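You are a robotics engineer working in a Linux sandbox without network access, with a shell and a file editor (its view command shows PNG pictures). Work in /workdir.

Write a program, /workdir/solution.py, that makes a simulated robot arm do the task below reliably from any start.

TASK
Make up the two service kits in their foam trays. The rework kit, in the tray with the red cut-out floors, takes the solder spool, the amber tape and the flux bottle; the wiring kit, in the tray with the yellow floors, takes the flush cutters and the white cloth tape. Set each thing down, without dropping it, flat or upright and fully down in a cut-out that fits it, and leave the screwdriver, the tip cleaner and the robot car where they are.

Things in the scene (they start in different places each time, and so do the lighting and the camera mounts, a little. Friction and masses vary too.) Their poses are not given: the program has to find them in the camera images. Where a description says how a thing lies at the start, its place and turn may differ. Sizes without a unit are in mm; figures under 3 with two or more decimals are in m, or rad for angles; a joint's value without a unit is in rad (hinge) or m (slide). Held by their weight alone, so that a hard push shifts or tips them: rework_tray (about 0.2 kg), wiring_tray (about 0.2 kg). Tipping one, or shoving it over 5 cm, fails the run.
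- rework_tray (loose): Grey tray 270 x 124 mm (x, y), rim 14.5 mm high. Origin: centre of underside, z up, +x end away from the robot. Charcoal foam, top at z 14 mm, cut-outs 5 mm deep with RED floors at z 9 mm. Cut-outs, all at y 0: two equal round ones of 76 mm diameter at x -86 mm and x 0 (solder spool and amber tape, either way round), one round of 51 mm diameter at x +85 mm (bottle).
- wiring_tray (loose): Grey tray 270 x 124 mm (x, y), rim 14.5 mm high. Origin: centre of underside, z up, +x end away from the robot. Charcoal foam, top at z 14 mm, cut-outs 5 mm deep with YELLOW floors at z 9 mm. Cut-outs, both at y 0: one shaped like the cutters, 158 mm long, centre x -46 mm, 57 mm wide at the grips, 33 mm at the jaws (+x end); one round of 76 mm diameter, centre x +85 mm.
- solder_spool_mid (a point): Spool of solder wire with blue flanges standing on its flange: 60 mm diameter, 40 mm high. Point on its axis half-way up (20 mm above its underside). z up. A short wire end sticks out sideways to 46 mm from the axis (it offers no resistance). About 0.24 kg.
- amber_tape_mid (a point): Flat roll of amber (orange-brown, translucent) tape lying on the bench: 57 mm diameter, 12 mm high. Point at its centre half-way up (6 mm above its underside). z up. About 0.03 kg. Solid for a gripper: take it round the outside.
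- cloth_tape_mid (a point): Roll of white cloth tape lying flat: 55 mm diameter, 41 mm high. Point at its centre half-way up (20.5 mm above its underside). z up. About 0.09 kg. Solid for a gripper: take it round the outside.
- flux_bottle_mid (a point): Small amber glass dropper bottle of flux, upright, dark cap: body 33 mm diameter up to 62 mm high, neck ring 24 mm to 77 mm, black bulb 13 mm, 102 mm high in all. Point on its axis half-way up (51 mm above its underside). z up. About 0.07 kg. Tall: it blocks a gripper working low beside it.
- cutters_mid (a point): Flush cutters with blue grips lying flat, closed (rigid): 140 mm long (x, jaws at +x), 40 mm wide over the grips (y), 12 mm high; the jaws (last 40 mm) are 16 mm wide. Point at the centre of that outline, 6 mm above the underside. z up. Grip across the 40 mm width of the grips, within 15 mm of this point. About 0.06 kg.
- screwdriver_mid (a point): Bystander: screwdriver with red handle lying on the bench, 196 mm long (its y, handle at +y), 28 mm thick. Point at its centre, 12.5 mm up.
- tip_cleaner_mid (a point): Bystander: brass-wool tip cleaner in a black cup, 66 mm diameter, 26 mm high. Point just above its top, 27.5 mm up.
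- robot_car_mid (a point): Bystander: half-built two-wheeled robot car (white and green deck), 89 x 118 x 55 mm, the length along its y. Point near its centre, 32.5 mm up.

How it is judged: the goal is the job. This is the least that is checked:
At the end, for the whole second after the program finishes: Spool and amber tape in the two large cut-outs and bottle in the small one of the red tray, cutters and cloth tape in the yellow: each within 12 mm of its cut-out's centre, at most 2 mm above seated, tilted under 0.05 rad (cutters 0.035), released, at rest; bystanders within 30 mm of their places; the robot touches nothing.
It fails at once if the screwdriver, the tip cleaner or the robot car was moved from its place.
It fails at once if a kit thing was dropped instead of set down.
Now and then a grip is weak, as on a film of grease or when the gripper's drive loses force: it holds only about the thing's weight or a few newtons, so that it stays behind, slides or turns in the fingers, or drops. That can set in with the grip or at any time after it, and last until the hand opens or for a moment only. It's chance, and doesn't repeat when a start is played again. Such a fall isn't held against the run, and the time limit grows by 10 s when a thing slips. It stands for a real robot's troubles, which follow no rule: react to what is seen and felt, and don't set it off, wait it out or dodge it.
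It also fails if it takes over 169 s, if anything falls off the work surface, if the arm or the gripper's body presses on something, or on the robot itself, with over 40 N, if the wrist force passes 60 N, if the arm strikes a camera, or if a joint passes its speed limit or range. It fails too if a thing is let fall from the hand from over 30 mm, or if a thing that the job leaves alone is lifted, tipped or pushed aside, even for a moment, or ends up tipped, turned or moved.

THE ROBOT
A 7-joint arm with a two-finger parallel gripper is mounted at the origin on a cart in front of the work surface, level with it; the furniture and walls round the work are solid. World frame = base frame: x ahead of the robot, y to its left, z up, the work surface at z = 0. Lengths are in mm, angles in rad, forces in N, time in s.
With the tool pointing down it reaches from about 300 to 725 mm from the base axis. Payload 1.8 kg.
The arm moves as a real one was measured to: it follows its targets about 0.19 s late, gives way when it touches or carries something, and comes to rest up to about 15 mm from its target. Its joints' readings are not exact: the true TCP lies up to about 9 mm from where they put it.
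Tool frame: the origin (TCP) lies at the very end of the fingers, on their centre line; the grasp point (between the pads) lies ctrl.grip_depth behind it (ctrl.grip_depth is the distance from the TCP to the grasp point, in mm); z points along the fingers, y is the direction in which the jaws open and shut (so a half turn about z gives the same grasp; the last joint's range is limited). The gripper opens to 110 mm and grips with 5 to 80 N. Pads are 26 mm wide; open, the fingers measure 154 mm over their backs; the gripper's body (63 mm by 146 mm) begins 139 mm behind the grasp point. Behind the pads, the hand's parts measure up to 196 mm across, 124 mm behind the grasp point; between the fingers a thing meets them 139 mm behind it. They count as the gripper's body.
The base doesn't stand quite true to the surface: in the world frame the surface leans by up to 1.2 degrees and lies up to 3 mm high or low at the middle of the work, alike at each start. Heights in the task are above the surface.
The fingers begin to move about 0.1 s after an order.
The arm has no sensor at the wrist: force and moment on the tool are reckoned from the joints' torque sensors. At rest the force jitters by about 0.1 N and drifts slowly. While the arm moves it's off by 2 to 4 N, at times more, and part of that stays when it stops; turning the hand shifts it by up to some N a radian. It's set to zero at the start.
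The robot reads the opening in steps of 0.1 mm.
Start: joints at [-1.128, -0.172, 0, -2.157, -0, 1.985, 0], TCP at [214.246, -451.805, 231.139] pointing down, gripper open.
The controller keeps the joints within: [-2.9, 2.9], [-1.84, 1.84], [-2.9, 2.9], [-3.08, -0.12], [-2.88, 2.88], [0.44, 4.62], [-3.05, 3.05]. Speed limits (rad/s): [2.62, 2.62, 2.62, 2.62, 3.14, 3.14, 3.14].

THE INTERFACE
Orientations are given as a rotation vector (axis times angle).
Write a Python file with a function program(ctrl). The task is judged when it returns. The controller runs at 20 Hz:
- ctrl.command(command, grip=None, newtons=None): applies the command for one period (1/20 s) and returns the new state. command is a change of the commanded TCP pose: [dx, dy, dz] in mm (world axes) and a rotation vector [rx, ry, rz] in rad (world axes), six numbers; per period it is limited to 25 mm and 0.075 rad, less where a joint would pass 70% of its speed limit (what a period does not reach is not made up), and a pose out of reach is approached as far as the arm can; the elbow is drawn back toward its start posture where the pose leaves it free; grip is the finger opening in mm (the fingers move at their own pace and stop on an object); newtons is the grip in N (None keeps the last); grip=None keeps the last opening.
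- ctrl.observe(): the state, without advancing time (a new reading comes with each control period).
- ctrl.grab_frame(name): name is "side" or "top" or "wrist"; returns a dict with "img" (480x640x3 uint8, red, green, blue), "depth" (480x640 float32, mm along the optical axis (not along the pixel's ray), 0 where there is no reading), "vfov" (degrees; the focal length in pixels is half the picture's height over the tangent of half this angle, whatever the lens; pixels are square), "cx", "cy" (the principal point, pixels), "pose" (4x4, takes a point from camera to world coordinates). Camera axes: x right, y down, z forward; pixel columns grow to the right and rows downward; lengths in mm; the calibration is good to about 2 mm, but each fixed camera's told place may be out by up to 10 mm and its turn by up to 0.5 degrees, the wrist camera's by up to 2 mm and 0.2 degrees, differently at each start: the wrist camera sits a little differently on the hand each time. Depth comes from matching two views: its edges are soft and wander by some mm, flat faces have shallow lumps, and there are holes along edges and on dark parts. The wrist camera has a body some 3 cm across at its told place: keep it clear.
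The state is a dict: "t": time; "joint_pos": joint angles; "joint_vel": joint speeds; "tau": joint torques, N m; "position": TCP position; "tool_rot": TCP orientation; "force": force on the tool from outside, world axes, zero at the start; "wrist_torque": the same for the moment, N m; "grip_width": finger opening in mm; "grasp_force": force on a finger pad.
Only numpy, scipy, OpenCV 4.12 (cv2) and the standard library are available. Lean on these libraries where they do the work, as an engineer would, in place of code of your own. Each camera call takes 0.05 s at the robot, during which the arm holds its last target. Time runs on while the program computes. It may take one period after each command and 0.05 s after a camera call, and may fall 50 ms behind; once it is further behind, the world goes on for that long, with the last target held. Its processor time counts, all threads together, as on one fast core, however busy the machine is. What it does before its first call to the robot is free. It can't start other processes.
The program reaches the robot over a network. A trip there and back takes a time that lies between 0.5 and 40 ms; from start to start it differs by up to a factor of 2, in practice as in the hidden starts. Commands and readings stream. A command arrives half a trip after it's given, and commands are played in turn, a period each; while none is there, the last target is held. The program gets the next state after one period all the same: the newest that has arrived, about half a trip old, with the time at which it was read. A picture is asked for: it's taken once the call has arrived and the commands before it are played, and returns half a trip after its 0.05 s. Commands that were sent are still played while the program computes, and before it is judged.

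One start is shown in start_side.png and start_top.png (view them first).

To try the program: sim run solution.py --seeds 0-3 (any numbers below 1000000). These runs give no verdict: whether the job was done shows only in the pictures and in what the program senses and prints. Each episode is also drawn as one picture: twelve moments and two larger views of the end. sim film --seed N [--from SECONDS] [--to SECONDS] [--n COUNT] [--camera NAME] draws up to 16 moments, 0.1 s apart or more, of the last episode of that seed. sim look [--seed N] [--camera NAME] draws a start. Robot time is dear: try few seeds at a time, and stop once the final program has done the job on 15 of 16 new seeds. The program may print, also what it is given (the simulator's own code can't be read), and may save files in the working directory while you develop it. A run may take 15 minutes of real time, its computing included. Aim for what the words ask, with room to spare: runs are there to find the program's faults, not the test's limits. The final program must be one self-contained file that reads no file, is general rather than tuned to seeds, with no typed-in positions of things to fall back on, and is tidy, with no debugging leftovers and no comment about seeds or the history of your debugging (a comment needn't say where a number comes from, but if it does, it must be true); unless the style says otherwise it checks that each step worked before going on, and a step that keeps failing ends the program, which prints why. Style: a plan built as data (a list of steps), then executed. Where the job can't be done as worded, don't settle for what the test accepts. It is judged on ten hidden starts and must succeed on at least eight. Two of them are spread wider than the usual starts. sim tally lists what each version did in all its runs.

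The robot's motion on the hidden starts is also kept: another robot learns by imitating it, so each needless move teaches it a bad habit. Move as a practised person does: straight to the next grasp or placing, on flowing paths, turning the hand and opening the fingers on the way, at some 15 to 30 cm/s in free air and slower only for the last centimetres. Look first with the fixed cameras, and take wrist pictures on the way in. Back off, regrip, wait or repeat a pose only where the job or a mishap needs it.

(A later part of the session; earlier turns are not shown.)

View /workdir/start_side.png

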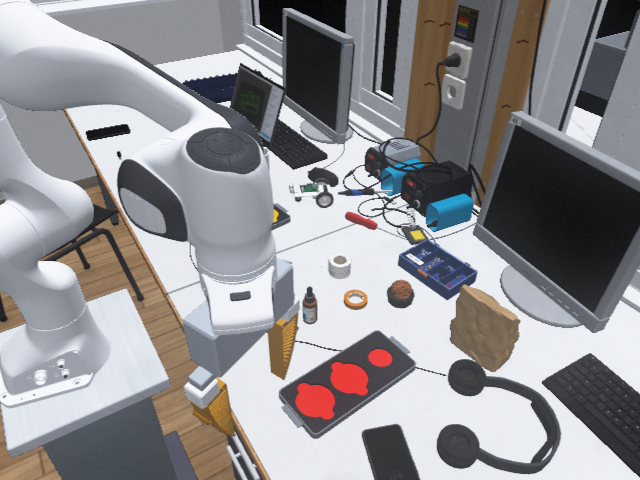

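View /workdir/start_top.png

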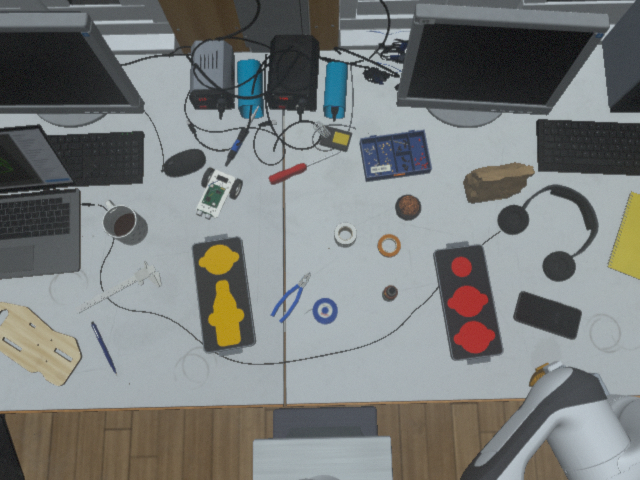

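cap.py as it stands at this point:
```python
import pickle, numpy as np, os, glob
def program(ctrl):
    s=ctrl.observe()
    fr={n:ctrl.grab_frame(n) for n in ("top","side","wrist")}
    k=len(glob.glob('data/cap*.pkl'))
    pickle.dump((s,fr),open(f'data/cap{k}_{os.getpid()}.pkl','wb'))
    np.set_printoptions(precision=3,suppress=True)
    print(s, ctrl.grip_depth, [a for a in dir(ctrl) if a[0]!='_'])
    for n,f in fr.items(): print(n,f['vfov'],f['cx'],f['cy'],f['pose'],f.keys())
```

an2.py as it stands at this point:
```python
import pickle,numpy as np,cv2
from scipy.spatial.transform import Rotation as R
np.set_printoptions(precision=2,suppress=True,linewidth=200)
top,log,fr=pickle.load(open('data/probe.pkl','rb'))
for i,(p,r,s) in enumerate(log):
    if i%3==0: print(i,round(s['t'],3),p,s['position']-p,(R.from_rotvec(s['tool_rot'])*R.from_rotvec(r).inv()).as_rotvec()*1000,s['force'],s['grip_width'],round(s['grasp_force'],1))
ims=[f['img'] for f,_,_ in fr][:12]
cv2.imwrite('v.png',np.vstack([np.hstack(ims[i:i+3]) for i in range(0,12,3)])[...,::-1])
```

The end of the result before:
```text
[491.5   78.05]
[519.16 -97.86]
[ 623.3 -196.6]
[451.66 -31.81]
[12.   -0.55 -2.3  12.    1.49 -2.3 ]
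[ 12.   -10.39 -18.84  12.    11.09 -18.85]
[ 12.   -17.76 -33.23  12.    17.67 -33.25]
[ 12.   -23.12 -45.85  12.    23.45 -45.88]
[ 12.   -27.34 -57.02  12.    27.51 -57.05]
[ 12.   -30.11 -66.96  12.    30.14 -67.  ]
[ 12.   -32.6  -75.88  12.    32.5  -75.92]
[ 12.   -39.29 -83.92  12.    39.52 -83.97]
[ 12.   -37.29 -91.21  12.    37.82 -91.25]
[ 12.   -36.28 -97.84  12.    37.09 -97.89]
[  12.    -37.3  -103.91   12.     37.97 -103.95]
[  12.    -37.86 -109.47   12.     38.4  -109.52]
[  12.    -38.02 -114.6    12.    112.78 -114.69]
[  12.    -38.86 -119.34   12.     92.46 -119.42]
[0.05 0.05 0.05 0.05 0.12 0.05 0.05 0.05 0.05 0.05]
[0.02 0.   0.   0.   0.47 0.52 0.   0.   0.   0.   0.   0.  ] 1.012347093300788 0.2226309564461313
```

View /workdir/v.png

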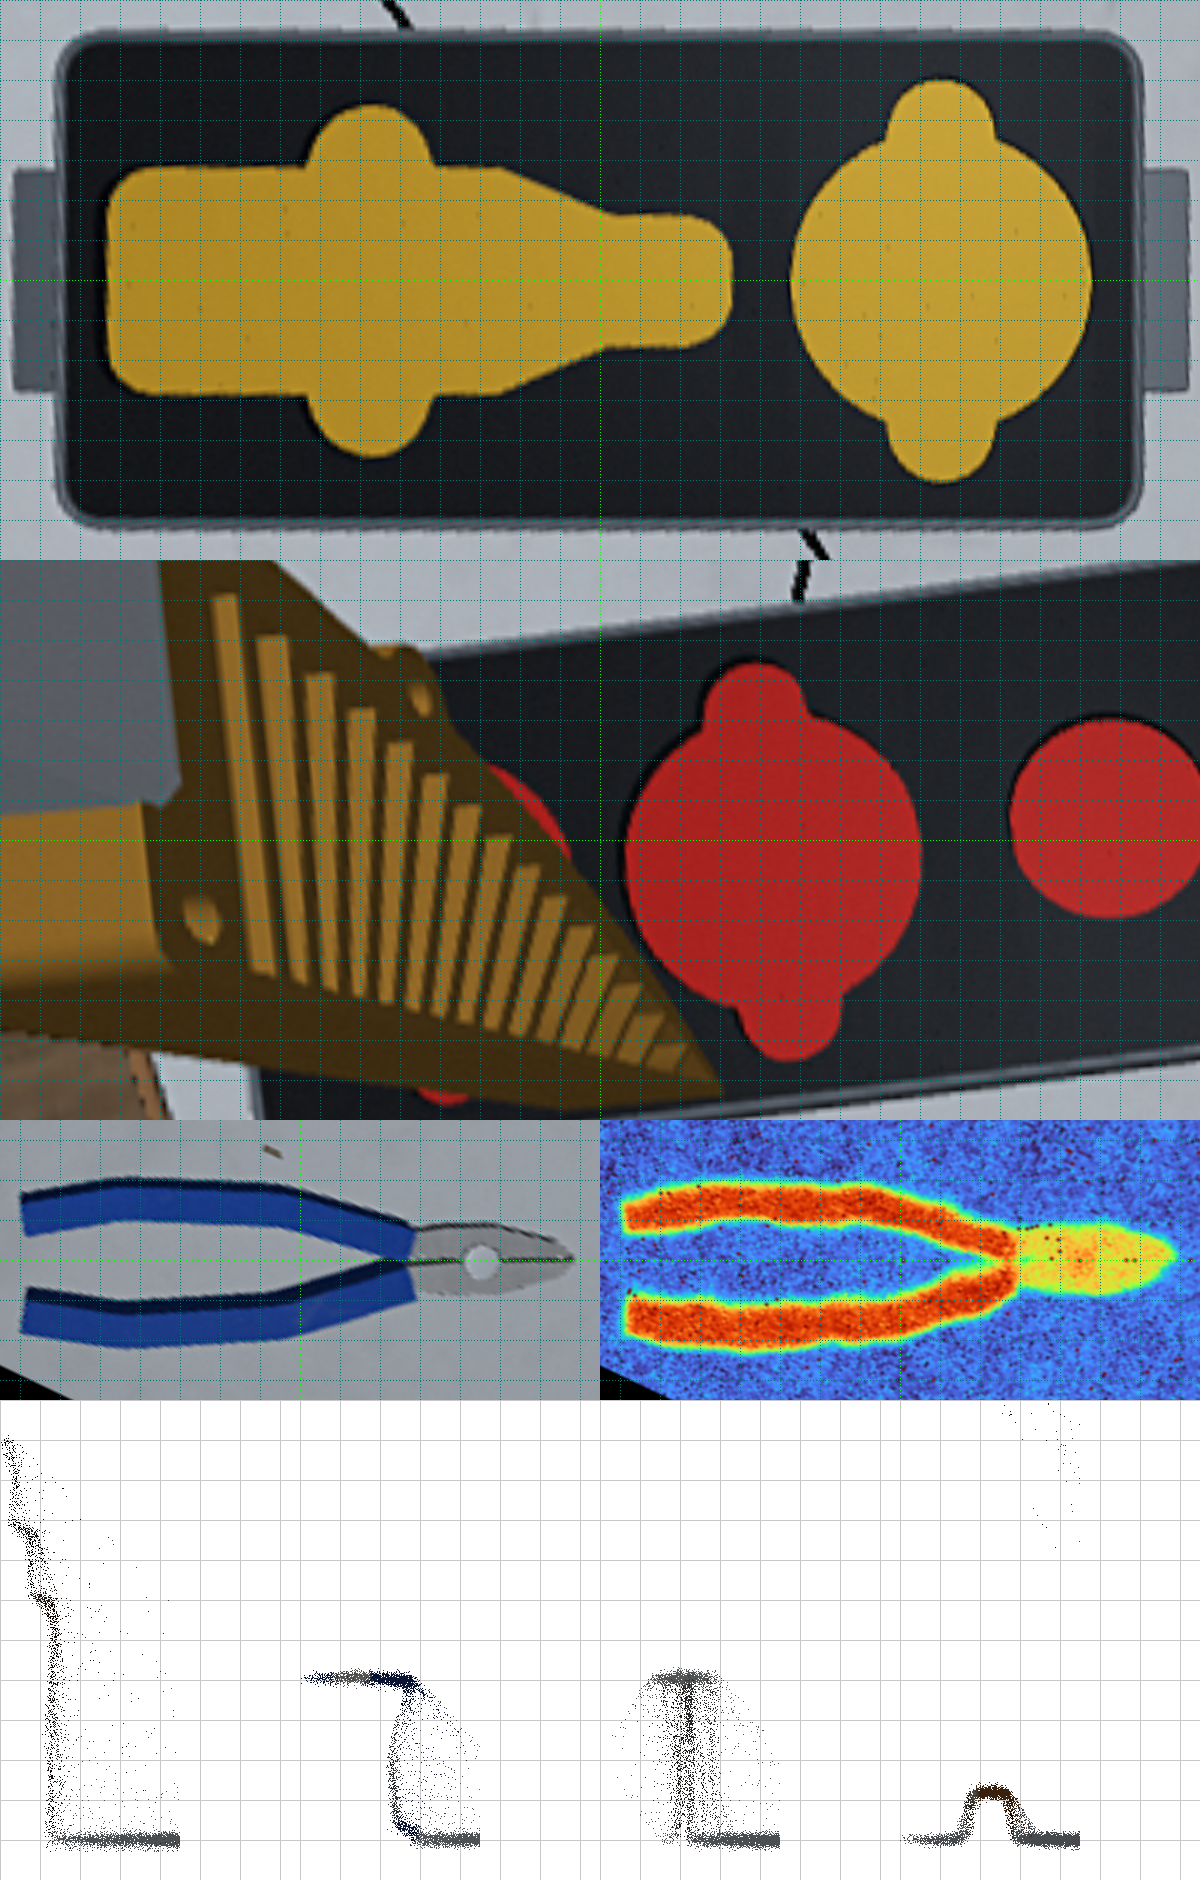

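```bash
cd /workdir; cat > p1.py <<'E'
"""Make up the rework kit and the wiring kit in their foam trays.

The top camera gives a map of the bench, from which a list of steps is planned.  Each step is
one flowing move, corrected on the way by wrist pictures and checked before the next begins.
Lengths are in mm.  The "bench frame" has z = 0 on the work surface; a pose is a 4x4 matrix, and
a hand pose is also written as a vector [x, y, z, yaw, pitch, roll], upright when pointing down.
"""
import itertools
from collections import deque
from dataclasses import dataclass

import cv2
import numpy as np
from numpy.linalg import inv, norm
from scipy.ndimage import map_coordinates
from scipy.optimize import least_squares
from scipy.spatial.transform import Rotation

cv2.setNumThreads(1)

FLOOR, FOAM, RIM = 9.0, 14.0, 14.5      # heights in a tray
TRAY_HALF = (135.0, 62.0)
TRAY_HANDLE = (148.0, 29.0)
PAD_HALF = 13.0
REACH = (280.0, 760.0)

DOWN = np.diag([1.0, -1.0, -1.0, 1.0])


class Failed(Exception):
    """A step did not work; the message says why."""


# ---------------------------------------------------------------- geometry

def pose(x=0.0, y=0.0, z=0.0, yaw=0.0, pitch=0.0, roll=0.0):
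    T = np.eye(4)
    T[:3, :3] = Rotation.from_euler("ZYX", [yaw, pitch, roll]).as_matrix()
    T[:3, 3] = x, y, z
    return T


def apply(T, points):
    return points @ T[:3, :3].T.astype(points.dtype) + T[:3, 3].astype(points.dtype)


def wrap(angle):
    return (angle + np.pi) % (2 * np.pi) - np.pi


def heading(T):
    return np.arctan2(T[1, 0], T[0, 0])


def tilt(T):
    return np.arccos(np.clip(T[2, 2], -1.0, 1.0))


def hand_pose(vector):
    return pose(*vector) @ DOWN


def hand_vector(T, near_yaw):
    angles = Rotation.from_matrix((T @ DOWN)[:3, :3]).as_euler("ZYX")
    angles[0] = near_yaw + wrap(angles[0] - near_yaw)
    return np.r_[T[:3, 3], angles]


def box_distance(a, b):
    """Signed distance to a box, given the signed distances to its two pairs of faces."""
    return np.hypot(np.maximum(a, 0), np.maximum(b, 0)) + np.minimum(np.maximum(a, b), 0)


def grid(half_x, half_y, step):
    """Points (x, y, 0) about the origin, as an array indexed by x and then y."""
    nx, ny = int(half_x / step), int(half_y / step)
    x, y = np.mgrid[-nx:nx + 1, -ny:ny + 1] * float(step)
    return np.stack([x, y, 0 * x], -1)


# ---------------------------------------------------------------- the things and the trays

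COLOURS = {  # ranges of hue, saturation and value
    "red": [((0, 110, 60), (6, 255, 255)), ((170, 110, 60), (180, 255, 255))],
    "yellow": [((19, 120, 70), (36, 255, 255))],
    "blue": [((100, 100, 35), (126, 255, 255))],
    "amber": [((8, 100, 60), (21, 255, 255))],
    "white": [((0, 0, 85), (180, 60, 255))],
    "dark": [((0, 0, 0), (180, 255, 125))],
}


class Thing:
    """A kit thing.  Its own frame has the origin in the middle of its underside, z up."""

    def __init__(self, name, colour, width, height, tip_height):
        self.name, self.colour, self.width, self.height = name, colour, width, height
        self.tip_height = tip_height     # of the fingertips above its underside when gripped
        self.pose = None                 # in the bench frame
        self.disturbed = False           # no longer where the map has it
        cells = grid(72, 32, 4).reshape(-1, 3)
        cells = np.vstack([cells + (0, 0, z) for z in np.linspace(0, height, int(height / 6) + 1)])
        self.skin = cells[abs(self.distance(cells) + 1.5) < 3]

    def distance(self, points):
        """Signed distance from its surface to points given in its own frame."""
        raise NotImplementedError


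class RoundThing(Thing):
    """A stack of rings (inner radius, outer radius, bottom, top)."""
    round, grip_x = True, 0.0

    def __init__(self, name, colour, tip_height, rings):
        self.rings = np.array(rings, float)
        self.radius = self.rings[:, 1].max()
        super().__init__(name, colour, 2 * self.radius, self.rings[:, 3].max(), tip_height)

    def distance(self, points):
        r, z = np.hypot(points[..., :1], points[..., 1:2]), points[..., 2:]
        inner, outer, bottom, top = self.rings.T
        radial = np.maximum(r - outer, np.where(inner > 0, inner - r, -np.inf))
        return box_distance(radial, np.maximum(bottom - z, z - top)).min(-1)


class Cutters(Thing):
    """Bars (x0, y0, x1, y1, half width, bottom, top), mirrored in y."""
    round, radius = False, 70.0
    grip_x = -11.0                       # where the cut-out has room for the fingers
    BARS = np.array([(-65.5, 12.8, -45, 15.5, 4.5, 0, 12), (-45, 15.5, -4, 14, 4.5, 0, 12),
                     (-4, 14, 25, 5, 4.5, 0, 12), (33, 3, 52, 3, 5, 2.5, 8.5),
                     (52, 3, 65, 0, 4, 2.5, 8.5)])

    def __init__(self):
        super().__init__("cutters", "blue", 40.0, 12.0, 2.5)

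    def distance(self, points):
        x0, y0, x1, y1, half, bottom, top = self.BARS.T
        x, y, z = points[..., :1] - x0, abs(points[..., 1:2]) - y0, points[..., 2:]
        dx, dy = x1 - x0, y1 - y0
        along = np.clip((x * dx + y * dy) / (dx * dx + dy * dy), 0, 1)
        lateral = np.hypot(x - along * dx, y - along * dy) - half
        return box_distance(lateral, np.maximum(bottom - z, z - top)).min(-1)


class Tray:
    """A foam tray, known by the outline of its cut-out floors: discs (x, y, radius), polygons."""
    SCALE, HALF = 2, (190, 120)          # pixels per mm and extent of the outline's distance map

    def __init__(self, name, colour, discs, polygons=()):
        self.name, self.colour, self.pose = name, colour, None
        floors = np.zeros([2 * self.SCALE * h + 1 for h in self.HALF], np.uint8)
        for x, y, radius in discs:
            cv2.circle(floors, self.pixels([x, y])[::-1].round().astype(int).tolist(),
                       round(radius * self.SCALE), 1, -1)
        for corners in polygons:
            cv2.fillPoly(floors, [self.pixels(corners)[:, ::-1].round().astype(np.int32)], 1)
        outside, inside = (cv2.distanceTransform(m, cv2.DIST_L2, 0) for m in (1 - floors, floors))
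        self.field = cv2.GaussianBlur(outside - inside, (5, 5), 0) / self.SCALE
        cells = grid(*TRAY_HANDLE[:1], TRAY_HALF[1], 6.1).reshape(-1, 3)
        self.skin = cells[self.covers(cells, 0)] + (0, 0, RIM)

    def pixels(self, xy):
        return (np.asarray(xy) + self.HALF) * self.SCALE

    def distance(self, points):
        """Signed distance from the floors' outline to points given in the tray's frame."""
        return map_coordinates(self.field, np.moveaxis(self.pixels(points[..., :2]), -1, 0),
                               order=1, mode="nearest", output=float)

    @staticmethod
    def covers(points, margin):
        x, y = abs(points[..., 0]) - margin, abs(points[..., 1]) - margin
        return ((x < TRAY_HALF[0]) & (y < TRAY_HALF[1])) | ((x < TRAY_HANDLE[0]) & (y < TRAY_HANDLE[1]))


@dataclass
class Slot:
    tray: Tray
    x: float

    @property
    def pose(self):
        return self.tray.pose @ pose(self.x, 0, FLOOR)


def large_cut_out(x):
    return [(x, 0, 38), (x, 36.5, 14), (x, -36.5, 14)]


def make_kits():
    """The things, the trays, and the ways of giving each thing a cut-out."""
    spool = RoundThing("solder spool", "blue", 9, [(0, 30, 0, 3), (0, 26, 0, 40), (0, 30, 37, 40)])
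    amber = RoundThing("amber tape", "amber", 2.5, [(18, 28.5, 0, 12)])
    cloth = RoundThing("cloth tape", "white", 9, [(15.5, 27.5, 0, 41)])
    bottle = RoundThing("flux bottle", "dark", 14, [(0, 16.5, 0, 61), (0, 11.5, 0, 77), (0, 6.5, 0, 101)])
    cutters = Cutters()
    side = [(-125, 18), (-122, 25), (-115, 28.5), (-25, 28.5), (2, 16.5), (22, 16.5), (30, 13), (33, 6)]
    rework = Tray("rework tray", "red", large_cut_out(-86) + large_cut_out(0) + [(85, 0, 25.5)])
    wiring = Tray("wiring tray", "yellow", large_cut_out(85) + [(-57.5, 28, 16), (-57.5, -28, 16)],
                  [side + [(x, -y) for x, y in side[::-1]]])
    layouts = [{spool: Slot(rework, a), amber: Slot(rework, b), bottle: Slot(rework, 85),
                cutters: Slot(wiring, -46), cloth: Slot(wiring, 85)} for a, b in ((-86, 0), (0, -86))]
    return [spool, amber, cloth, bottle, cutters], [rework, wiring], layouts


# ---------------------------------------------------------------- pictures

class View:
    """A camera frame, with its depth turned into points in the bench frame.

    `bench` takes the bench frame to the robot's.  It is levelled afresh on the surface in the
    picture, since the told camera poses are out by amounts that change with the arm's posture.
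    """

    def __init__(self, frame, bench, stride, noise):
        self.hsv = cv2.cvtColor(frame["img"], cv2.COLOR_RGB2HSV)
        self.focal = frame["img"].shape[0] / 2 / np.tan(np.radians(frame["vfov"]) / 2)
        self.centre = np.array([frame["cx"], frame["cy"]])
        self.stride = stride
        depth = frame["depth"][::stride, ::stride]
        self.valid = depth > 0
        v, u = np.indices(depth.shape, np.float32) * stride
        self.local = np.stack([(u - frame["cx"]) / self.focal * depth,
                               (v - frame["cy"]) / self.focal * depth, depth], -1).astype(np.float32)
        self.bench = bench @ self.level(inv(bench) @ frame["pose"], noise)
        self.camera = inv(self.bench) @ frame["pose"]
        self.points = apply(self.camera, self.local)

    def level(self, camera, noise):
        """The pose of the pale work surface in the frame in which `camera` is given."""
        skip = 6 // self.stride
        usable = (self.valid & self.coloured("white"))[::skip, ::skip]
        p = apply(camera, self.local[::skip, ::skip][usable].astype(float))
        p = p[(abs(p[:, 2]) < 45) & (p[:, 0] > REACH[0]) & (norm(p[:, :2], axis=1) < REACH[1] + 100)]
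        if len(p) < 100:
            return np.eye(4)
        x, y = camera[:2, 3]
        A = np.c_[p[:, :2] - (x, y), np.ones(len(p))]
        plane = np.array([0, 0, np.median(p[:, 2])])
        for band in (20, 10, 5 * noise, 3 * noise, 2.5 * noise):
            near = abs(p[:, 2] - A @ plane) < band
            plane = np.linalg.lstsq(A[near], p[near, 2], rcond=None)[0]
        return pose(x, y, plane[2], 0, -np.arctan(plane[0]), np.arctan(plane[1])) @ pose(-x, -y)

    def mask(self, colour):
        return np.any([cv2.inRange(self.hsv, *limits) for limits in COLOURS[colour]], axis=0)

    def coloured(self, colour):
        """Which of the depth points have this colour."""
        return self.mask(colour)[::self.stride, ::self.stride]

    def project(self, points):
        local = apply(inv(self.camera), points)
        return local[..., :2] / local[..., 2:] * self.focal + self.centre

    def lift(self, pixels, height):
        """Where the pixels' rays meet the level plane at this height."""
        rays = np.c_[(pixels - self.centre) / self.focal, np.ones(len(pixels))] @ self.camera[:3, :3].T
        return self.camera[:3, 3] + rays * (height - self.camera[2, 3]) / rays[:, 2:]

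    def fit_tray(self, tray, guess, hidden=None):
        """The tray's pose from the edges of its coloured floors, or None if too little is seen."""
        floors = self.mask(tray.colour).astype(np.uint8)
        edge = cv2.morphologyEx(floors, cv2.MORPH_GRADIENT, np.ones((3, 3), np.uint8)) > 0
        v, u = np.nonzero(edge)
        keep = slice(None) if hidden is None else ~hidden[v // self.stride, u // self.stride]
        p = apply(inv(guess), self.lift(np.c_[u, v][keep], (FLOOR + FOAM) / 2))
        p = p[Tray.covers(p, 15)]
        p = p[::len(p) // 500 + 1]
        if len(p) < 80:
            return None
        x = np.zeros(3)

        def residual(x):
            c, s = np.cos(x[2] / 100), np.sin(x[2] / 100)
            return tray.distance((p[:, :2] - x[:2]) @ np.array([[c, -s], [s, c]]))

        for scale in (10.0, 1.5):
            x = least_squares(residual, x + 0.01, loss="cauchy", f_scale=scale, diff_step=1e-3,
                              xtol=1e-3, ftol=1e-4, max_nfev=15).x
        if np.mean(abs(residual(x)) < 3) < 0.65:
            return None
        return guess @ pose(x[0], x[1], 0, x[2] / 100)


class TopView(View):
    """The overhead picture, searched by matching each thing's footprint to a map of its colour."""
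    CELL = 3.0

    def __init__(self, frame):
        super().__init__(frame, np.eye(4), 1, 3.0)
        self.cells = grid(330, 720, self.CELL) + (530, 0, 0)
        holes = (~self.valid).astype(np.uint8)
        height = np.clip(self.points[..., 2] + 20, 0, 255).astype(np.uint8)
        height = np.where(holes, cv2.dilate(height * (1 - holes), np.ones((5, 5), np.uint8)), height)
        self.height = cv2.medianBlur(height, 3).astype(np.float32) - 20
        radius = norm(self.cells[..., :2], axis=-1)
        self.allowed = (radius > REACH[0]) & (radius < REACH[1]) & (self.cells[..., 0] > 220)

    def match(self, evidence, height, footprint, size, yaws):
        """The best pose for a footprint (a test on points in its own frame) and its score, to 1."""
        pixels = self.project(self.cells + (0, 0, height)).astype(np.float32)
        seen = cv2.remap(evidence.astype(np.float32), pixels, None, cv2.INTER_LINEAR)
        patch = grid(size, size, self.CELL)
        best = (-np.inf, None)
        for yaw in yaws:
            shape = footprint(apply(pose(yaw=-yaw), patch)).astype(np.float32)
            halo = cv2.dilate(shape, np.ones((9, 9), np.uint8)) - shape
            score = cv2.filter2D(seen, -1, (shape - 0.7 * halo) / shape.sum()) * self.allowed
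            cell = np.unravel_index(score.argmax(), score.shape)
            if score[cell] > best[0]:
                best = (score[cell], pose(*self.cells[cell], yaw))
        return best

    def find_tray(self, tray):
        score, guess = self.match(self.mask(tray.colour), FLOOR, lambda p: tray.distance(p) < 0,
                                  140, np.radians(np.arange(-60, 61, 10)))
        found = self.fit_tray(tray, guess) if score > 0.4 else None
        if found is None:
            raise Failed(f"the {tray.name} is not to be seen")
        self.allowed &= ~Tray.covers(apply(inv(found), self.cells), 5)
        return found

    def find_thing(self, thing):
        level = min(thing.height, 58.0)          # the bottle is found by its shoulder
        low, high = (-20, 22) if level < 20 else (0.45 * level, thing.height + 15)
        evidence = self.mask(thing.colour) & (self.height > low) & (self.height < high)
        if level > 20:                           # must stand alone, unlike a part of a larger thing
            evidence = np.maximum(evidence, 0.45 * (self.height > low))
        score, found = self.match(evidence, level, lambda p: thing.distance(p + (0, 0, level - 2)) < 1,
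                                  thing.radius + 15, [0] if thing.round else np.radians(np.arange(0, 360, 10)))
        print(thing.name, round(score,2), end=' ')
        if score < 0.2:
            raise Failed(f"the {thing.name} is not to be seen")
        return found
E
cat > t1.py <<'E'
from p1 import *
import pickle,glob,time
ims=[]
for fn in sorted(glob.glob('data/cap*.pkl')):
    s,fr=pickle.load(open(fn,'rb'))
    things,trays,lay=make_kits()
    t=time.process_time();v=TopView(fr['top']);im=cv2.resize(fr['top']['img'],None,fx=1.5,fy=1.5)
    for o in trays+things:
        try:o.pose=v.find_tray(o) if o in trays else v.find_thing(o)
        except Failed as e: print(e)
    print(round(time.process_time()-t,2))
    for o,c in zip(trays+things,[(255,255,255)]*2+[(255,255,0),(0,0,255),(255,0,0),(0,255,0),(255,0,255)]):
        if o.pose is None: continue
        for u in v.project(apply(o.pose,o.skin[o.skin[:,2]>o.skin[:,2].max()*.55]))[::2]: im[int(u[1]*1.5+.75),int(u[0]*1.5+.75)]=c
    ims.append(im[195:630,195:840])
cv2.imwrite('v.png',np.vstack([np.hstack(ims[i:i+3]) for i in range(0,12,3)])[...,::-1])
E
OMP_NUM_THREADS=1 python3 t1.py
```

View /workdir/v.png

```text
solder spool 0.73 amber tape 0.75 cloth tape 0.74 flux bottle 0.83 cutters 0.61 0.92
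solder spool 0.61 amber tape 0.74 cloth tape 0.82 flux bottle 0.76 cutters 0.65 0.77
solder spool 0.72 amber tape 0.78 cloth tape 0.76 flux bottle 0.88 cutters 0.71 0.82
solder spool 0.67 amber tape 0.73 cloth tape 0.72 flux bottle 0.82 cutters 0.61 0.59
solder spool 0.64 amber tape 0.79 cloth tape 0.68 flux bottle 0.82 cutters 0.68 0.57
solder spool 0.71 amber tape 0.78 cloth tape 0.77 flux bottle 0.82 cutters 0.62 0.75
solder spool 0.62 amber tape 0.8 cloth tape 0.65 flux bottle 0.79 cutters 0.69 0.74
solder spool 0.67 amber tape 0.7 cloth tape 0.81 flux bottle 0.77 cutters 0.58 0.74
solder spool 0.69 amber tape 0.72 cloth tape 0.72 flux bottle 0.85 cutters 0.62 0.7
solder spool 0.7 amber tape 0.75 cloth tape 0.72 flux bottle 0.84 cutters 0.6 0.71
solder spool 0.7 amber tape 0.72 cloth tape 0.79 flux bottle 0.82 cutters 0.61 0.69
solder spool 0.72 amber tape 0.79 cloth tape 0.62 flux bottle 0.84 cutters 0.64 0.65
```

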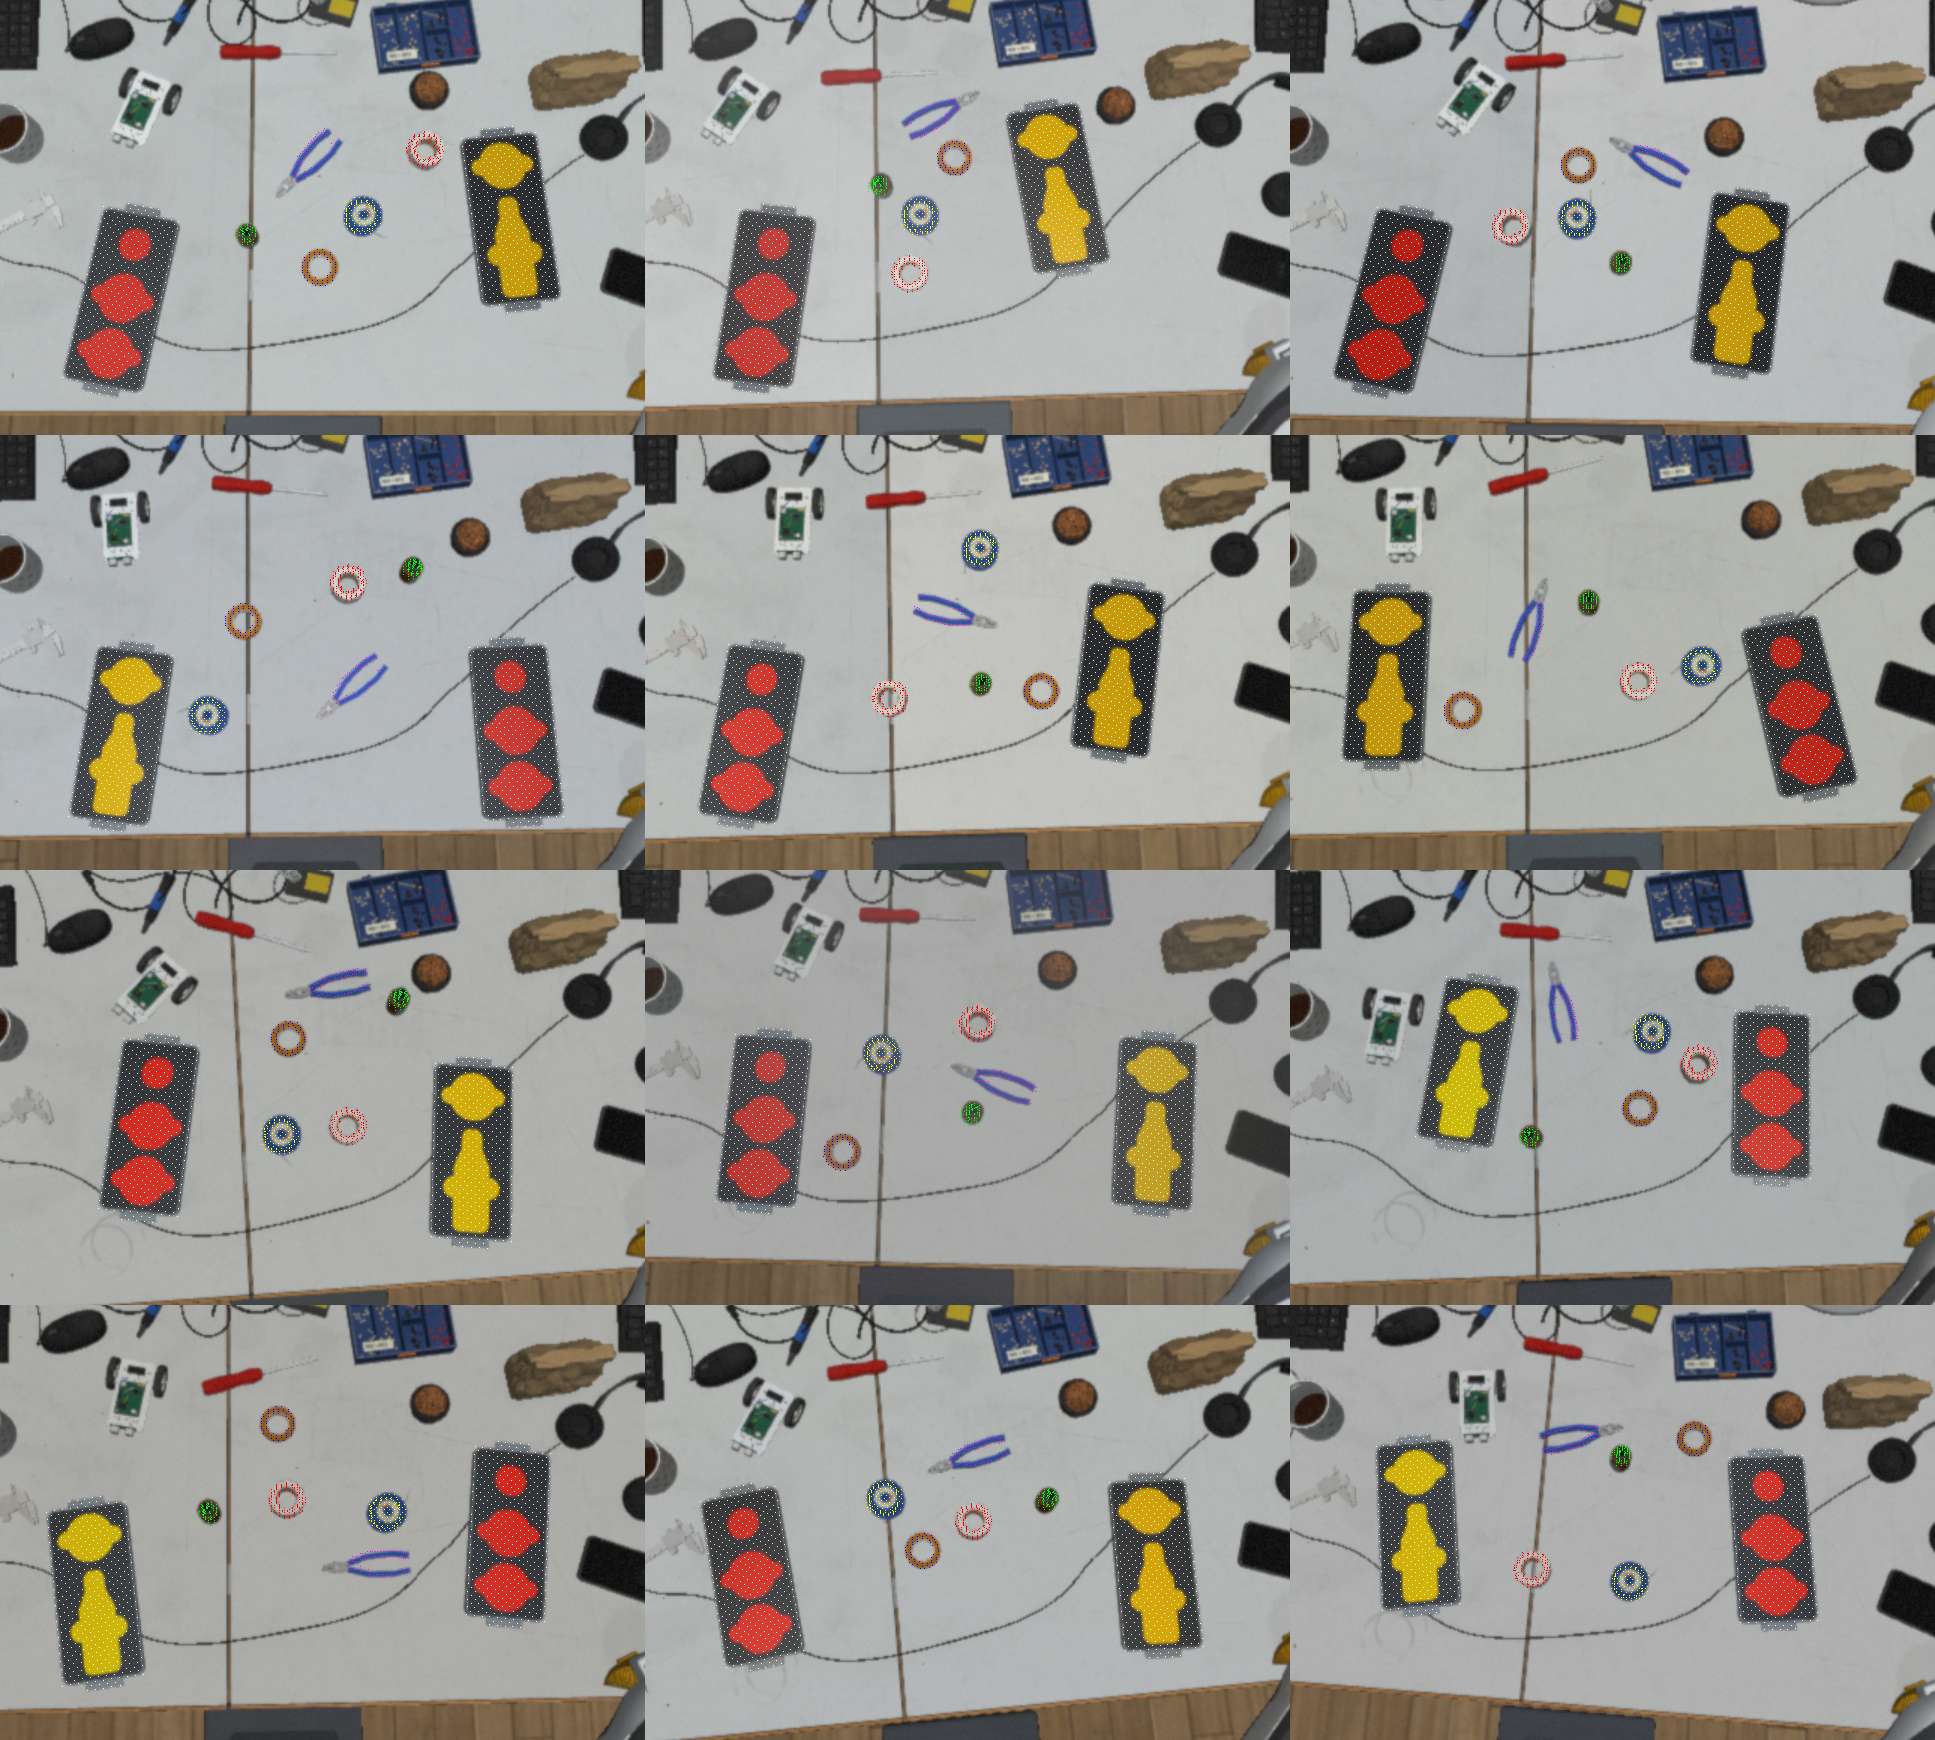

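```bash
cd /workdir; python3 - <<'E'
s=open('p1.py').read()
s=s.replace("        print(thing.name, round(score,2), end=' ')\n","")
s=s.replace('''        patch = grid(size, size, self.CELL)
''','''        patch = grid(size, size, self.CELL)
        x, y, w, h = cv2.boundingRect(((seen > 0.5) & self.allowed).astype(np.uint8))
        area = np.s_[max(y - 10, 0):y + h + 10, max(x - 10, 0):x + w + 10]
        seen, cells, allowed = seen[area], self.cells[area], self.allowed[area]
''').replace("shape.sum()) * self.allowed","shape.sum(),\n                                 borderType=cv2.BORDER_CONSTANT) * allowed").replace("pose(*self.cells[cell], yaw)","pose(*cells[cell], yaw)")
s+='''
    def clutter(self, known):
        """Points on whatever stands on the bench besides the known things, the trays and the arm."""
        v, u = np.nonzero(cv2.erode(self.height, np.ones((2, 2), np.uint8))[::2, ::2] > 12)
        height = self.height[2 * v, 2 * u].astype(float)
        p = self.lift(2.0 * np.c_[u, v], height[:, None])
        p = p[(p[:, 0] > REACH[0] + 20) & (norm(p[:, :2], axis=1) < REACH[1] + 160) & (height < 200)]
        for item in known:
            q = apply(inv(item.pose), p)
            if isinstance(item, Tray):
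                p = p[~Tray.covers(q, 12)]
            else:
                p = p[item.distance(q * (1, 1, 0) + (0, 0, 5)) > 16]
        return p


class WristView(View):
    """A picture from the hand, in which a thing is measured by fitting its shape to the depth."""

    def __init__(self, frame, bench, mount, opening):
        super().__init__(frame, bench, 2, 0.9)
        self.hand = self.camera @ inv(mount)
        x, y, z = np.moveaxis(apply(mount, self.local), -1, 0)
        fingers = (abs(x) < PAD_HALF + 2) & (abs(y) > opening / 2 - 1.5) & (z < 3)
        fingers &= abs(y) < opening / 2 + 8 - 0.6 * z
        own = (self.valid & (fingers | (z < -115))).astype(np.uint8)
        own = cv2.morphologyEx(own, cv2.MORPH_OPEN, np.ones((2, 2), np.uint8))
        self.own = cv2.dilate(own, np.ones((3, 3), np.uint8)) > 0
        self.raised = self.valid & ~self.own & (self.points[..., 2] > 3.5)

    def find_tray(self, tray):
        hidden = (self.own | (self.valid & (self.points[..., 2] > FOAM + 4))).astype(np.uint8)
        hidden = cv2.morphologyEx(hidden, cv2.MORPH_OPEN, np.ones((2, 2), np.uint8))
        return self.fit_tray(tray, tray.pose, cv2.dilate(hidden, np.ones((7, 7), np.uint8)) > 0)

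    def loose_points(self, trays, around, radius, colour=None):
        """Points near `around` that are on neither the bench, a tray nor the hand."""
        p = self.points[self.raised & self.coloured(colour) if colour else self.raised]
        p = p[norm(p[:, :2] - around[:2].astype(np.float32), axis=1) < radius].astype(float)
        for tray in trays:
            p = p[(p[:, 2] > RIM + 2.5) | ~Tray.covers(apply(inv(tray.pose), p), 7)]
        return p

    def centre_on(self, thing, guess, trays):
        """Slide the guess over the bench to where the thing's top is seen."""
        top = thing.skin[thing.skin[:, 2] > thing.height - 3]
        middle = apply(guess, top.mean(0))
        p = self.loose_points(trays, middle, thing.radius + 50, thing.colour)
        p = p[abs(p[:, 2] - middle[2]) < 3 + 0.12 * thing.height]
        centre = middle[:2]
        for reach in (30, 15, 8):
            near = norm(p[:, :2] - centre, axis=1) < thing.radius + reach
            if near.sum() < 8:
                return guess
            centre = p[near, :2].mean(0)
        return pose(*(centre - middle[:2])) @ guess

    def fit_thing(self, thing, guess, points, reach=12.0):
        """The pose near `guess` that puts the thing's surface on the points, and how well, to 1."""
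        p = apply(inv(guess), points)
        p = p[thing.distance(p) < reach]
        p = p[::len(p) // 350 + 1]
        if len(p) < 30:
            return guess, 0.0
        middle = np.array([0, 0, thing.height / 2])

        def motion(x):
            T = np.eye(4)
            T[:3, :3] = cv2.Rodrigues(np.r_[x[3:], 0.0][:3] / 40)[0]
            T[:3, 3] = x[:3] + middle - T[:3, :3] @ middle
            return T

        def residual(x):
            return thing.distance(apply(motion(x), p))

        def jacobian(x):
            here = residual(x)
            return np.transpose([(residual(x + step) - here) / 0.2 for step in 0.2 * np.eye(len(x))])

        x = np.zeros(5 if thing.round else 6)
        for scale in (reach / 3, 1.0):
            x = least_squares(residual, x, jacobian, loss="cauchy", f_scale=scale,
                              xtol=3e-3, ftol=2e-3, max_nfev=10).x
        found = guess @ inv(motion(x))
        return found, self.support(thing, found)

    def support(self, thing, at):
        """The share of the thing's unhidden outline, at this pose, where its surface is indeed seen."""
        skin = apply(at, thing.skin[thing.distance(thing.skin) < -1])
        u, v = (self.project(skin) / self.stride).round().astype(int).T
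        inside = (u >= 0) & (u < self.own.shape[1]) & (v >= 0) & (v < self.own.shape[0])
        u, v = u[inside], v[inside]
        visible = self.valid[v, u] & ~self.own[v, u]
        if visible.sum() < 0.35 * len(skin):
            return 0.0
        seen = apply(inv(at), self.points[v, u][visible].astype(float))
        return np.mean(abs(thing.distance(seen)) < 2.5)
'''
s=s.replace("cells = grid(*TRAY_HANDLE[:1], TRAY_HALF[1], 6.1)","cells = grid(TRAY_HANDLE[0], TRAY_HALF[1], 6.1)")
open('p1.py','w').write(s)
E
cat > t2.py <<'E'
from p1 import *
import pickle,glob,time
np.set_printoptions(precision=1,suppress=True,linewidth=200)
top,log,fr=pickle.load(open('data/probe.pkl','rb'))
things,trays,lay=make_kits()
t=time.process_time();v=TopView(top)
for o in trays+things:o.pose=v.find_tray(o) if o in trays else v.find_thing(o)
cl=v.clutter(trays+things)
print(time.process_time()-t,len(cl),[len(o.skin) for o in things+trays])
for o in trays+things:print(o.name,o.pose[:3,3],heading(o.pose))
X=np.eye(4);X[:3,3]=[82.15,3.33,-221.47];X[:3,:3]=Rotation.from_rotvec([-.196,-.195,1.562]).as_matrix()
for k,(f,s0,s1) in enumerate(fr):
    t=time.process_time();w=WristView(f,v.bench,X,s1['grip_width']);print(k,'view ms',round((time.process_time()-t)*1e3))
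    for o in trays:
        t=time.process_time();T=w.find_tray(o)
        if T is not None:print('  ',o.name,T[:3,3],round(heading(T),3),round((time.process_time()-t)*1e3))
    for o in things:
        t=time.process_time();g=w.centre_on(o,o.pose,trays);T,q=w.fit_thing(o,g,w.loose_points(trays,g[:3,3],o.radius+20))
        if q>0:print('  ',o.name,g[:2,3],T[:3,3],round(heading(T),3),'tilt',round(tilt(T),3),'q',round(q,2),round((time.process_time()-t)*1e3))
E
OMP_NUM_THREADS=1 python3 t2.py
```

```text
0.41565766000000015 2535 [666, 344, 764, 574, 506, 981, 981]
rework tray [407.1 285.3   0. ] -0.1983225762425454
wiring tray [ 529.1 -326.7    0. ] 0.0841054477978365
solder spool [530. -90.   0.] 0.0
amber tape [452. -24.   0.] 0.0
cloth tape [ 635. -192.    0.] 0.0
flux bottle [500.  87.   0.] 0.0
cutters [614.  -3.   0.] 2.443460952792061
0 view ms 9
   wiring tray [ 525.5 -332.6    0. ] 0.116 15
   solder spool [519.  -98.4] [519.2 -95.3   0.3] 0.0 tilt 0.005 q 0.99 14
   amber tape [439.8 -32.7] [438.7 -31.2  -0.4] -0.0 tilt 0.008 q 0.98 12
   cloth tape [ 623.3 -195.3] [ 628.4 -197.1   -0.6] -0.0 tilt 0.017 q 1.0 12
   flux bottle [500.  87.] [483.   84.8   4.4] 0.0 tilt 0.031 q 0.99 15
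   cutters [591.1 -13.1] [596.2  -9.8  -0.9] 2.399 tilt 0.074 q 0.81 22
1 view ms 9
   rework tray [386.6 277.6   0. ] -0.177 14
   wiring tray [ 531.5 -334.3    0. ] 0.12 16
   solder spool [525.5 -98.6] [522.7 -98.4   0.3] -0.0 tilt 0.006 q 1.0 13
   amber tape [444.9 -34.1] [443.6 -31.9  -0.2] 0.0 tilt 0.009 q 1.0 11
   cloth tape [ 620.8 -196.8] [ 618.3 -198.    -0.3] 0.0 tilt 0.09 q 0.76 12
   flux bottle [488.1  79.2] [488.   82.1  -0.7] 0.0 tilt 0.012 q 0.99 16
   cutters [606.5  -7.9] [607.4  -5.8  -0.6] 2.427 tilt 0.003 q 1.0 22
2 view ms 9
   rework tray [388.2 277.    0. ] -0.171 15
   wiring tray [ 533.6 -334.7    0. ] 0.121 16
   solder spool [527.8 -99.4] [ 526.9 -102.1    0.4] 0.0 tilt 0.015 q 0.99 16
   amber tape [451.  -36.8] [446.1 -33.6  -0.2] 0.0 tilt 0.011 q 0.98 12
   cloth tape [ 636.8 -199. ] [ 636.9 -200.1   -0.5] -0.0 tilt 0.002 q 0.99 10
   flux bottle [491.6  78. ] [489.2  81.7  -0.9] 0.0 tilt 0.01 q 0.99 14
   cutters [609.3  -8. ] [609.4  -6.   -0.6] 2.414 tilt 0.003 q 1.0 19
3 view ms 9
   rework tray [388.4 276.9   0. ] -0.169 16
   wiring tray [ 533.8 -335.1    0. ] 0.121 16
   solder spool [528.4 -99.3] [ 526.9 -102.4    0.3] 0.0 tilt 0.006 q 1.0 14
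   amber tape [451.5 -36.8] [446.  -33.4  -0.2] 0.0 tilt 0.011 q 0.98 13
   cloth tape [ 637.4 -198.7] [ 637.1 -199.8   -0.7] -0.0 tilt 0.004 q 0.99 11
   flux bottle [491.7  77.9] [488.9  81.1  -1.1] -0.0 tilt 0.015 q 0.99 15
   cutters [609.2  -7.7] [609.9  -6.6  -0.7] 2.413 tilt 0.011 q 1.0 18
4 view ms 9
   rework tray [388.3 276.6   0. ] -0.164 14
   wiring tray [ 533.8 -335.2    0. ] 0.124 15
   solder spool [528.6 -99.3] [ 527.5 -102.5    0.6] -0.0 tilt 0.009 q 0.99 20
   amber tape [454.  -32.5] [446.3 -34.3  -0.3] -0.0 tilt 0.01 q 0.96 13
   cloth tape [ 636.9 -199.8] [ 637.  -199.5   -0.7] -0.0 tilt 0.007 q 0.99 10
   flux bottle [490.5  78.2] [490.9  81.3  -1.2] -0.0 tilt 0.027 q 0.99 15
   cutters [609.1  -7.5] [609.8  -6.9  -0.6] 2.42 tilt 0.007 q 0.99 17
5 view ms 9
   wiring tray [ 533.9 -335.4    0. ] 0.121 16
   solder spool [527.6 -99.5] [ 526.3 -102.9    0.2] -0.0 tilt 0.01 q 0.98 17
   amber tape [447.3 -35.7] [445.6 -34.9  -0.1] 0.0 tilt 0.009 q 1.0 12
   cloth tape [ 637.2 -199.3] [ 636.7 -200.3   -0.6] -0.0 tilt 0.009 q 1.0 10
   flux bottle [490.9  77.8] [489.4  81.   -0.5] 0.0 tilt 0.007 q 1.0 15
   cutters [609.3  -8.9] [608.4  -6.4  -0.4] 2.41 tilt 0.006 q 0.99 20
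6 view ms 9
   wiring tray [ 534.4 -335.1    0. ] 0.122 16
   solder spool [528.2 -99.4] [ 529.5 -100.4    0.3] -0.0 tilt 0.009 q 1.0 13
   amber tape [448.6 -34.6] [446.9 -34.1  -0.2] 0.0 tilt 0.007 q 1.0 11
   cloth tape [ 637.6 -198.7] [ 638.  -199.8   -0.7] 0.0 tilt 0.005 q 1.0 10
   flux bottle [491.9  78.4] [489.6  80.8  -0.6] -0.0 tilt 0.013 q 1.0 15
   cutters [610.8  -8.3] [609.4  -6.2  -0.5] 2.407 tilt 0.002 q 1.0 23
7 view ms 9
   rework tray [392.8 278.8   0. ] -0.166 16
   wiring tray [ 539.2 -334.     0. ] 0.122 15
   solder spool [532.9 -96. ] [535.3 -94.9   0.4] -0.0 tilt 0.006 q 1.0 15
   amber tape [452.4 -31.3] [451.  -31.1  -0.1] 0.0 tilt 0.009 q 1.0 10
   cloth tape [ 624.4 -196.5] [ 626.  -196.2   -0.7] 0.0 tilt 0.113 q 0.68 14
   flux bottle [495.3  81.4] [494.3  84.5  -0.9] -0.0 tilt 0.006 q 1.0 14
   cutters [601.6   1.5] [613.5  -3.1  -0.5] 2.408 tilt 0.012 q 1.0 25
8 view ms 9
   rework tray [395.8 277.8   0. ] -0.162 16
   solder spool [535.2 -94.5] [537.4 -95.6   0.3] -0.0 tilt 0.005 q 0.99 16
   amber tape [454.2 -29.4] [453.7 -29.5  -0.1] -0.0 tilt 0.005 q 1.0 11
   flux bottle [497.4  83.7] [498.1  85.9  -0.7] -0.0 tilt 0.021 q 0.99 12
   cutters [595.7  10. ] [616.6  -2.3  -0.5] 2.404 tilt 0.009 q 1.0 33
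9 view ms 9
   rework tray [403.  281.8   0. ] -0.163 13
   solder spool [524.2 -74.4] [510.6 -55.9  -1.4] 0.001 tilt 0.07 q 0.67 21
   amber tape [462.  -24.6] [460.8 -26.   -0.1] 0.0 tilt 0.011 q 1.0 11
   flux bottle [503.2  91. ] [503.1  89.9  -0.8] 0.0 tilt 0.021 q 1.0 13
10 view ms 9
   rework tray [402.1 283.3   0. ] -0.156 15
   amber tape [462. -22.] [460.7 -24.    0. ] -0.0 tilt 0.007 q 1.0 10
   flux bottle [503.1  93.3] [503.9  92.   -0.6] -0.0 tilt 0.019 q 1.0 16
11 view ms 9
   wiring tray [ 525.3 -336.5    0. ] 0.125 16
   solder spool [ 519.9 -102.2] [518.2 -99.    0.2] 0.0 tilt 0.015 q 0.97 14
   amber tape [438.9 -47.8] [437.9 -35.4  -0.4] 0.0 tilt 0.013 q 1.0 15
   cloth tape [ 628.4 -202. ] [ 627.4 -200.9   -0.7] -0.0 tilt 0.019 q 1.0 11
   cutters [615.3 -33.1] [629.7 -38.7  -0.6] 2.643 tilt 0.017 q 0.81 37
12 view ms 9
   wiring tray [ 526.1 -335.1    0. ] 0.123 16
   solder spool [ 520.5 -117.9] [519.2 -97.5   0.5] 0.0 tilt 0.016 q 0.99 21
   cloth tape [ 629.3 -201.8] [ 628.5 -199.7   -0.5] -0.0 tilt 0.003 q 1.0 13
13 view ms 9
   wiring tray [ 537.8 -342.9    0. ] 0.126 16
   solder spool [ 530.3 -104.3] [ 528.3 -104.4    0.4] -0.0 tilt 0.015 q 0.98 14
   amber tape [450.9 -39.4] [450.  -40.1  -0.2] 0.0 tilt 0.011 q 1.0 10
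   cloth tape [ 638.9 -203.9] [ 640.  -206.1   -0.8] 0.0 tilt 0.013 q 1.0 11
   cutters [612.  -11.9] [612.9 -13.1  -0.8] 2.411 tilt 0.003 q 0.99 18
```

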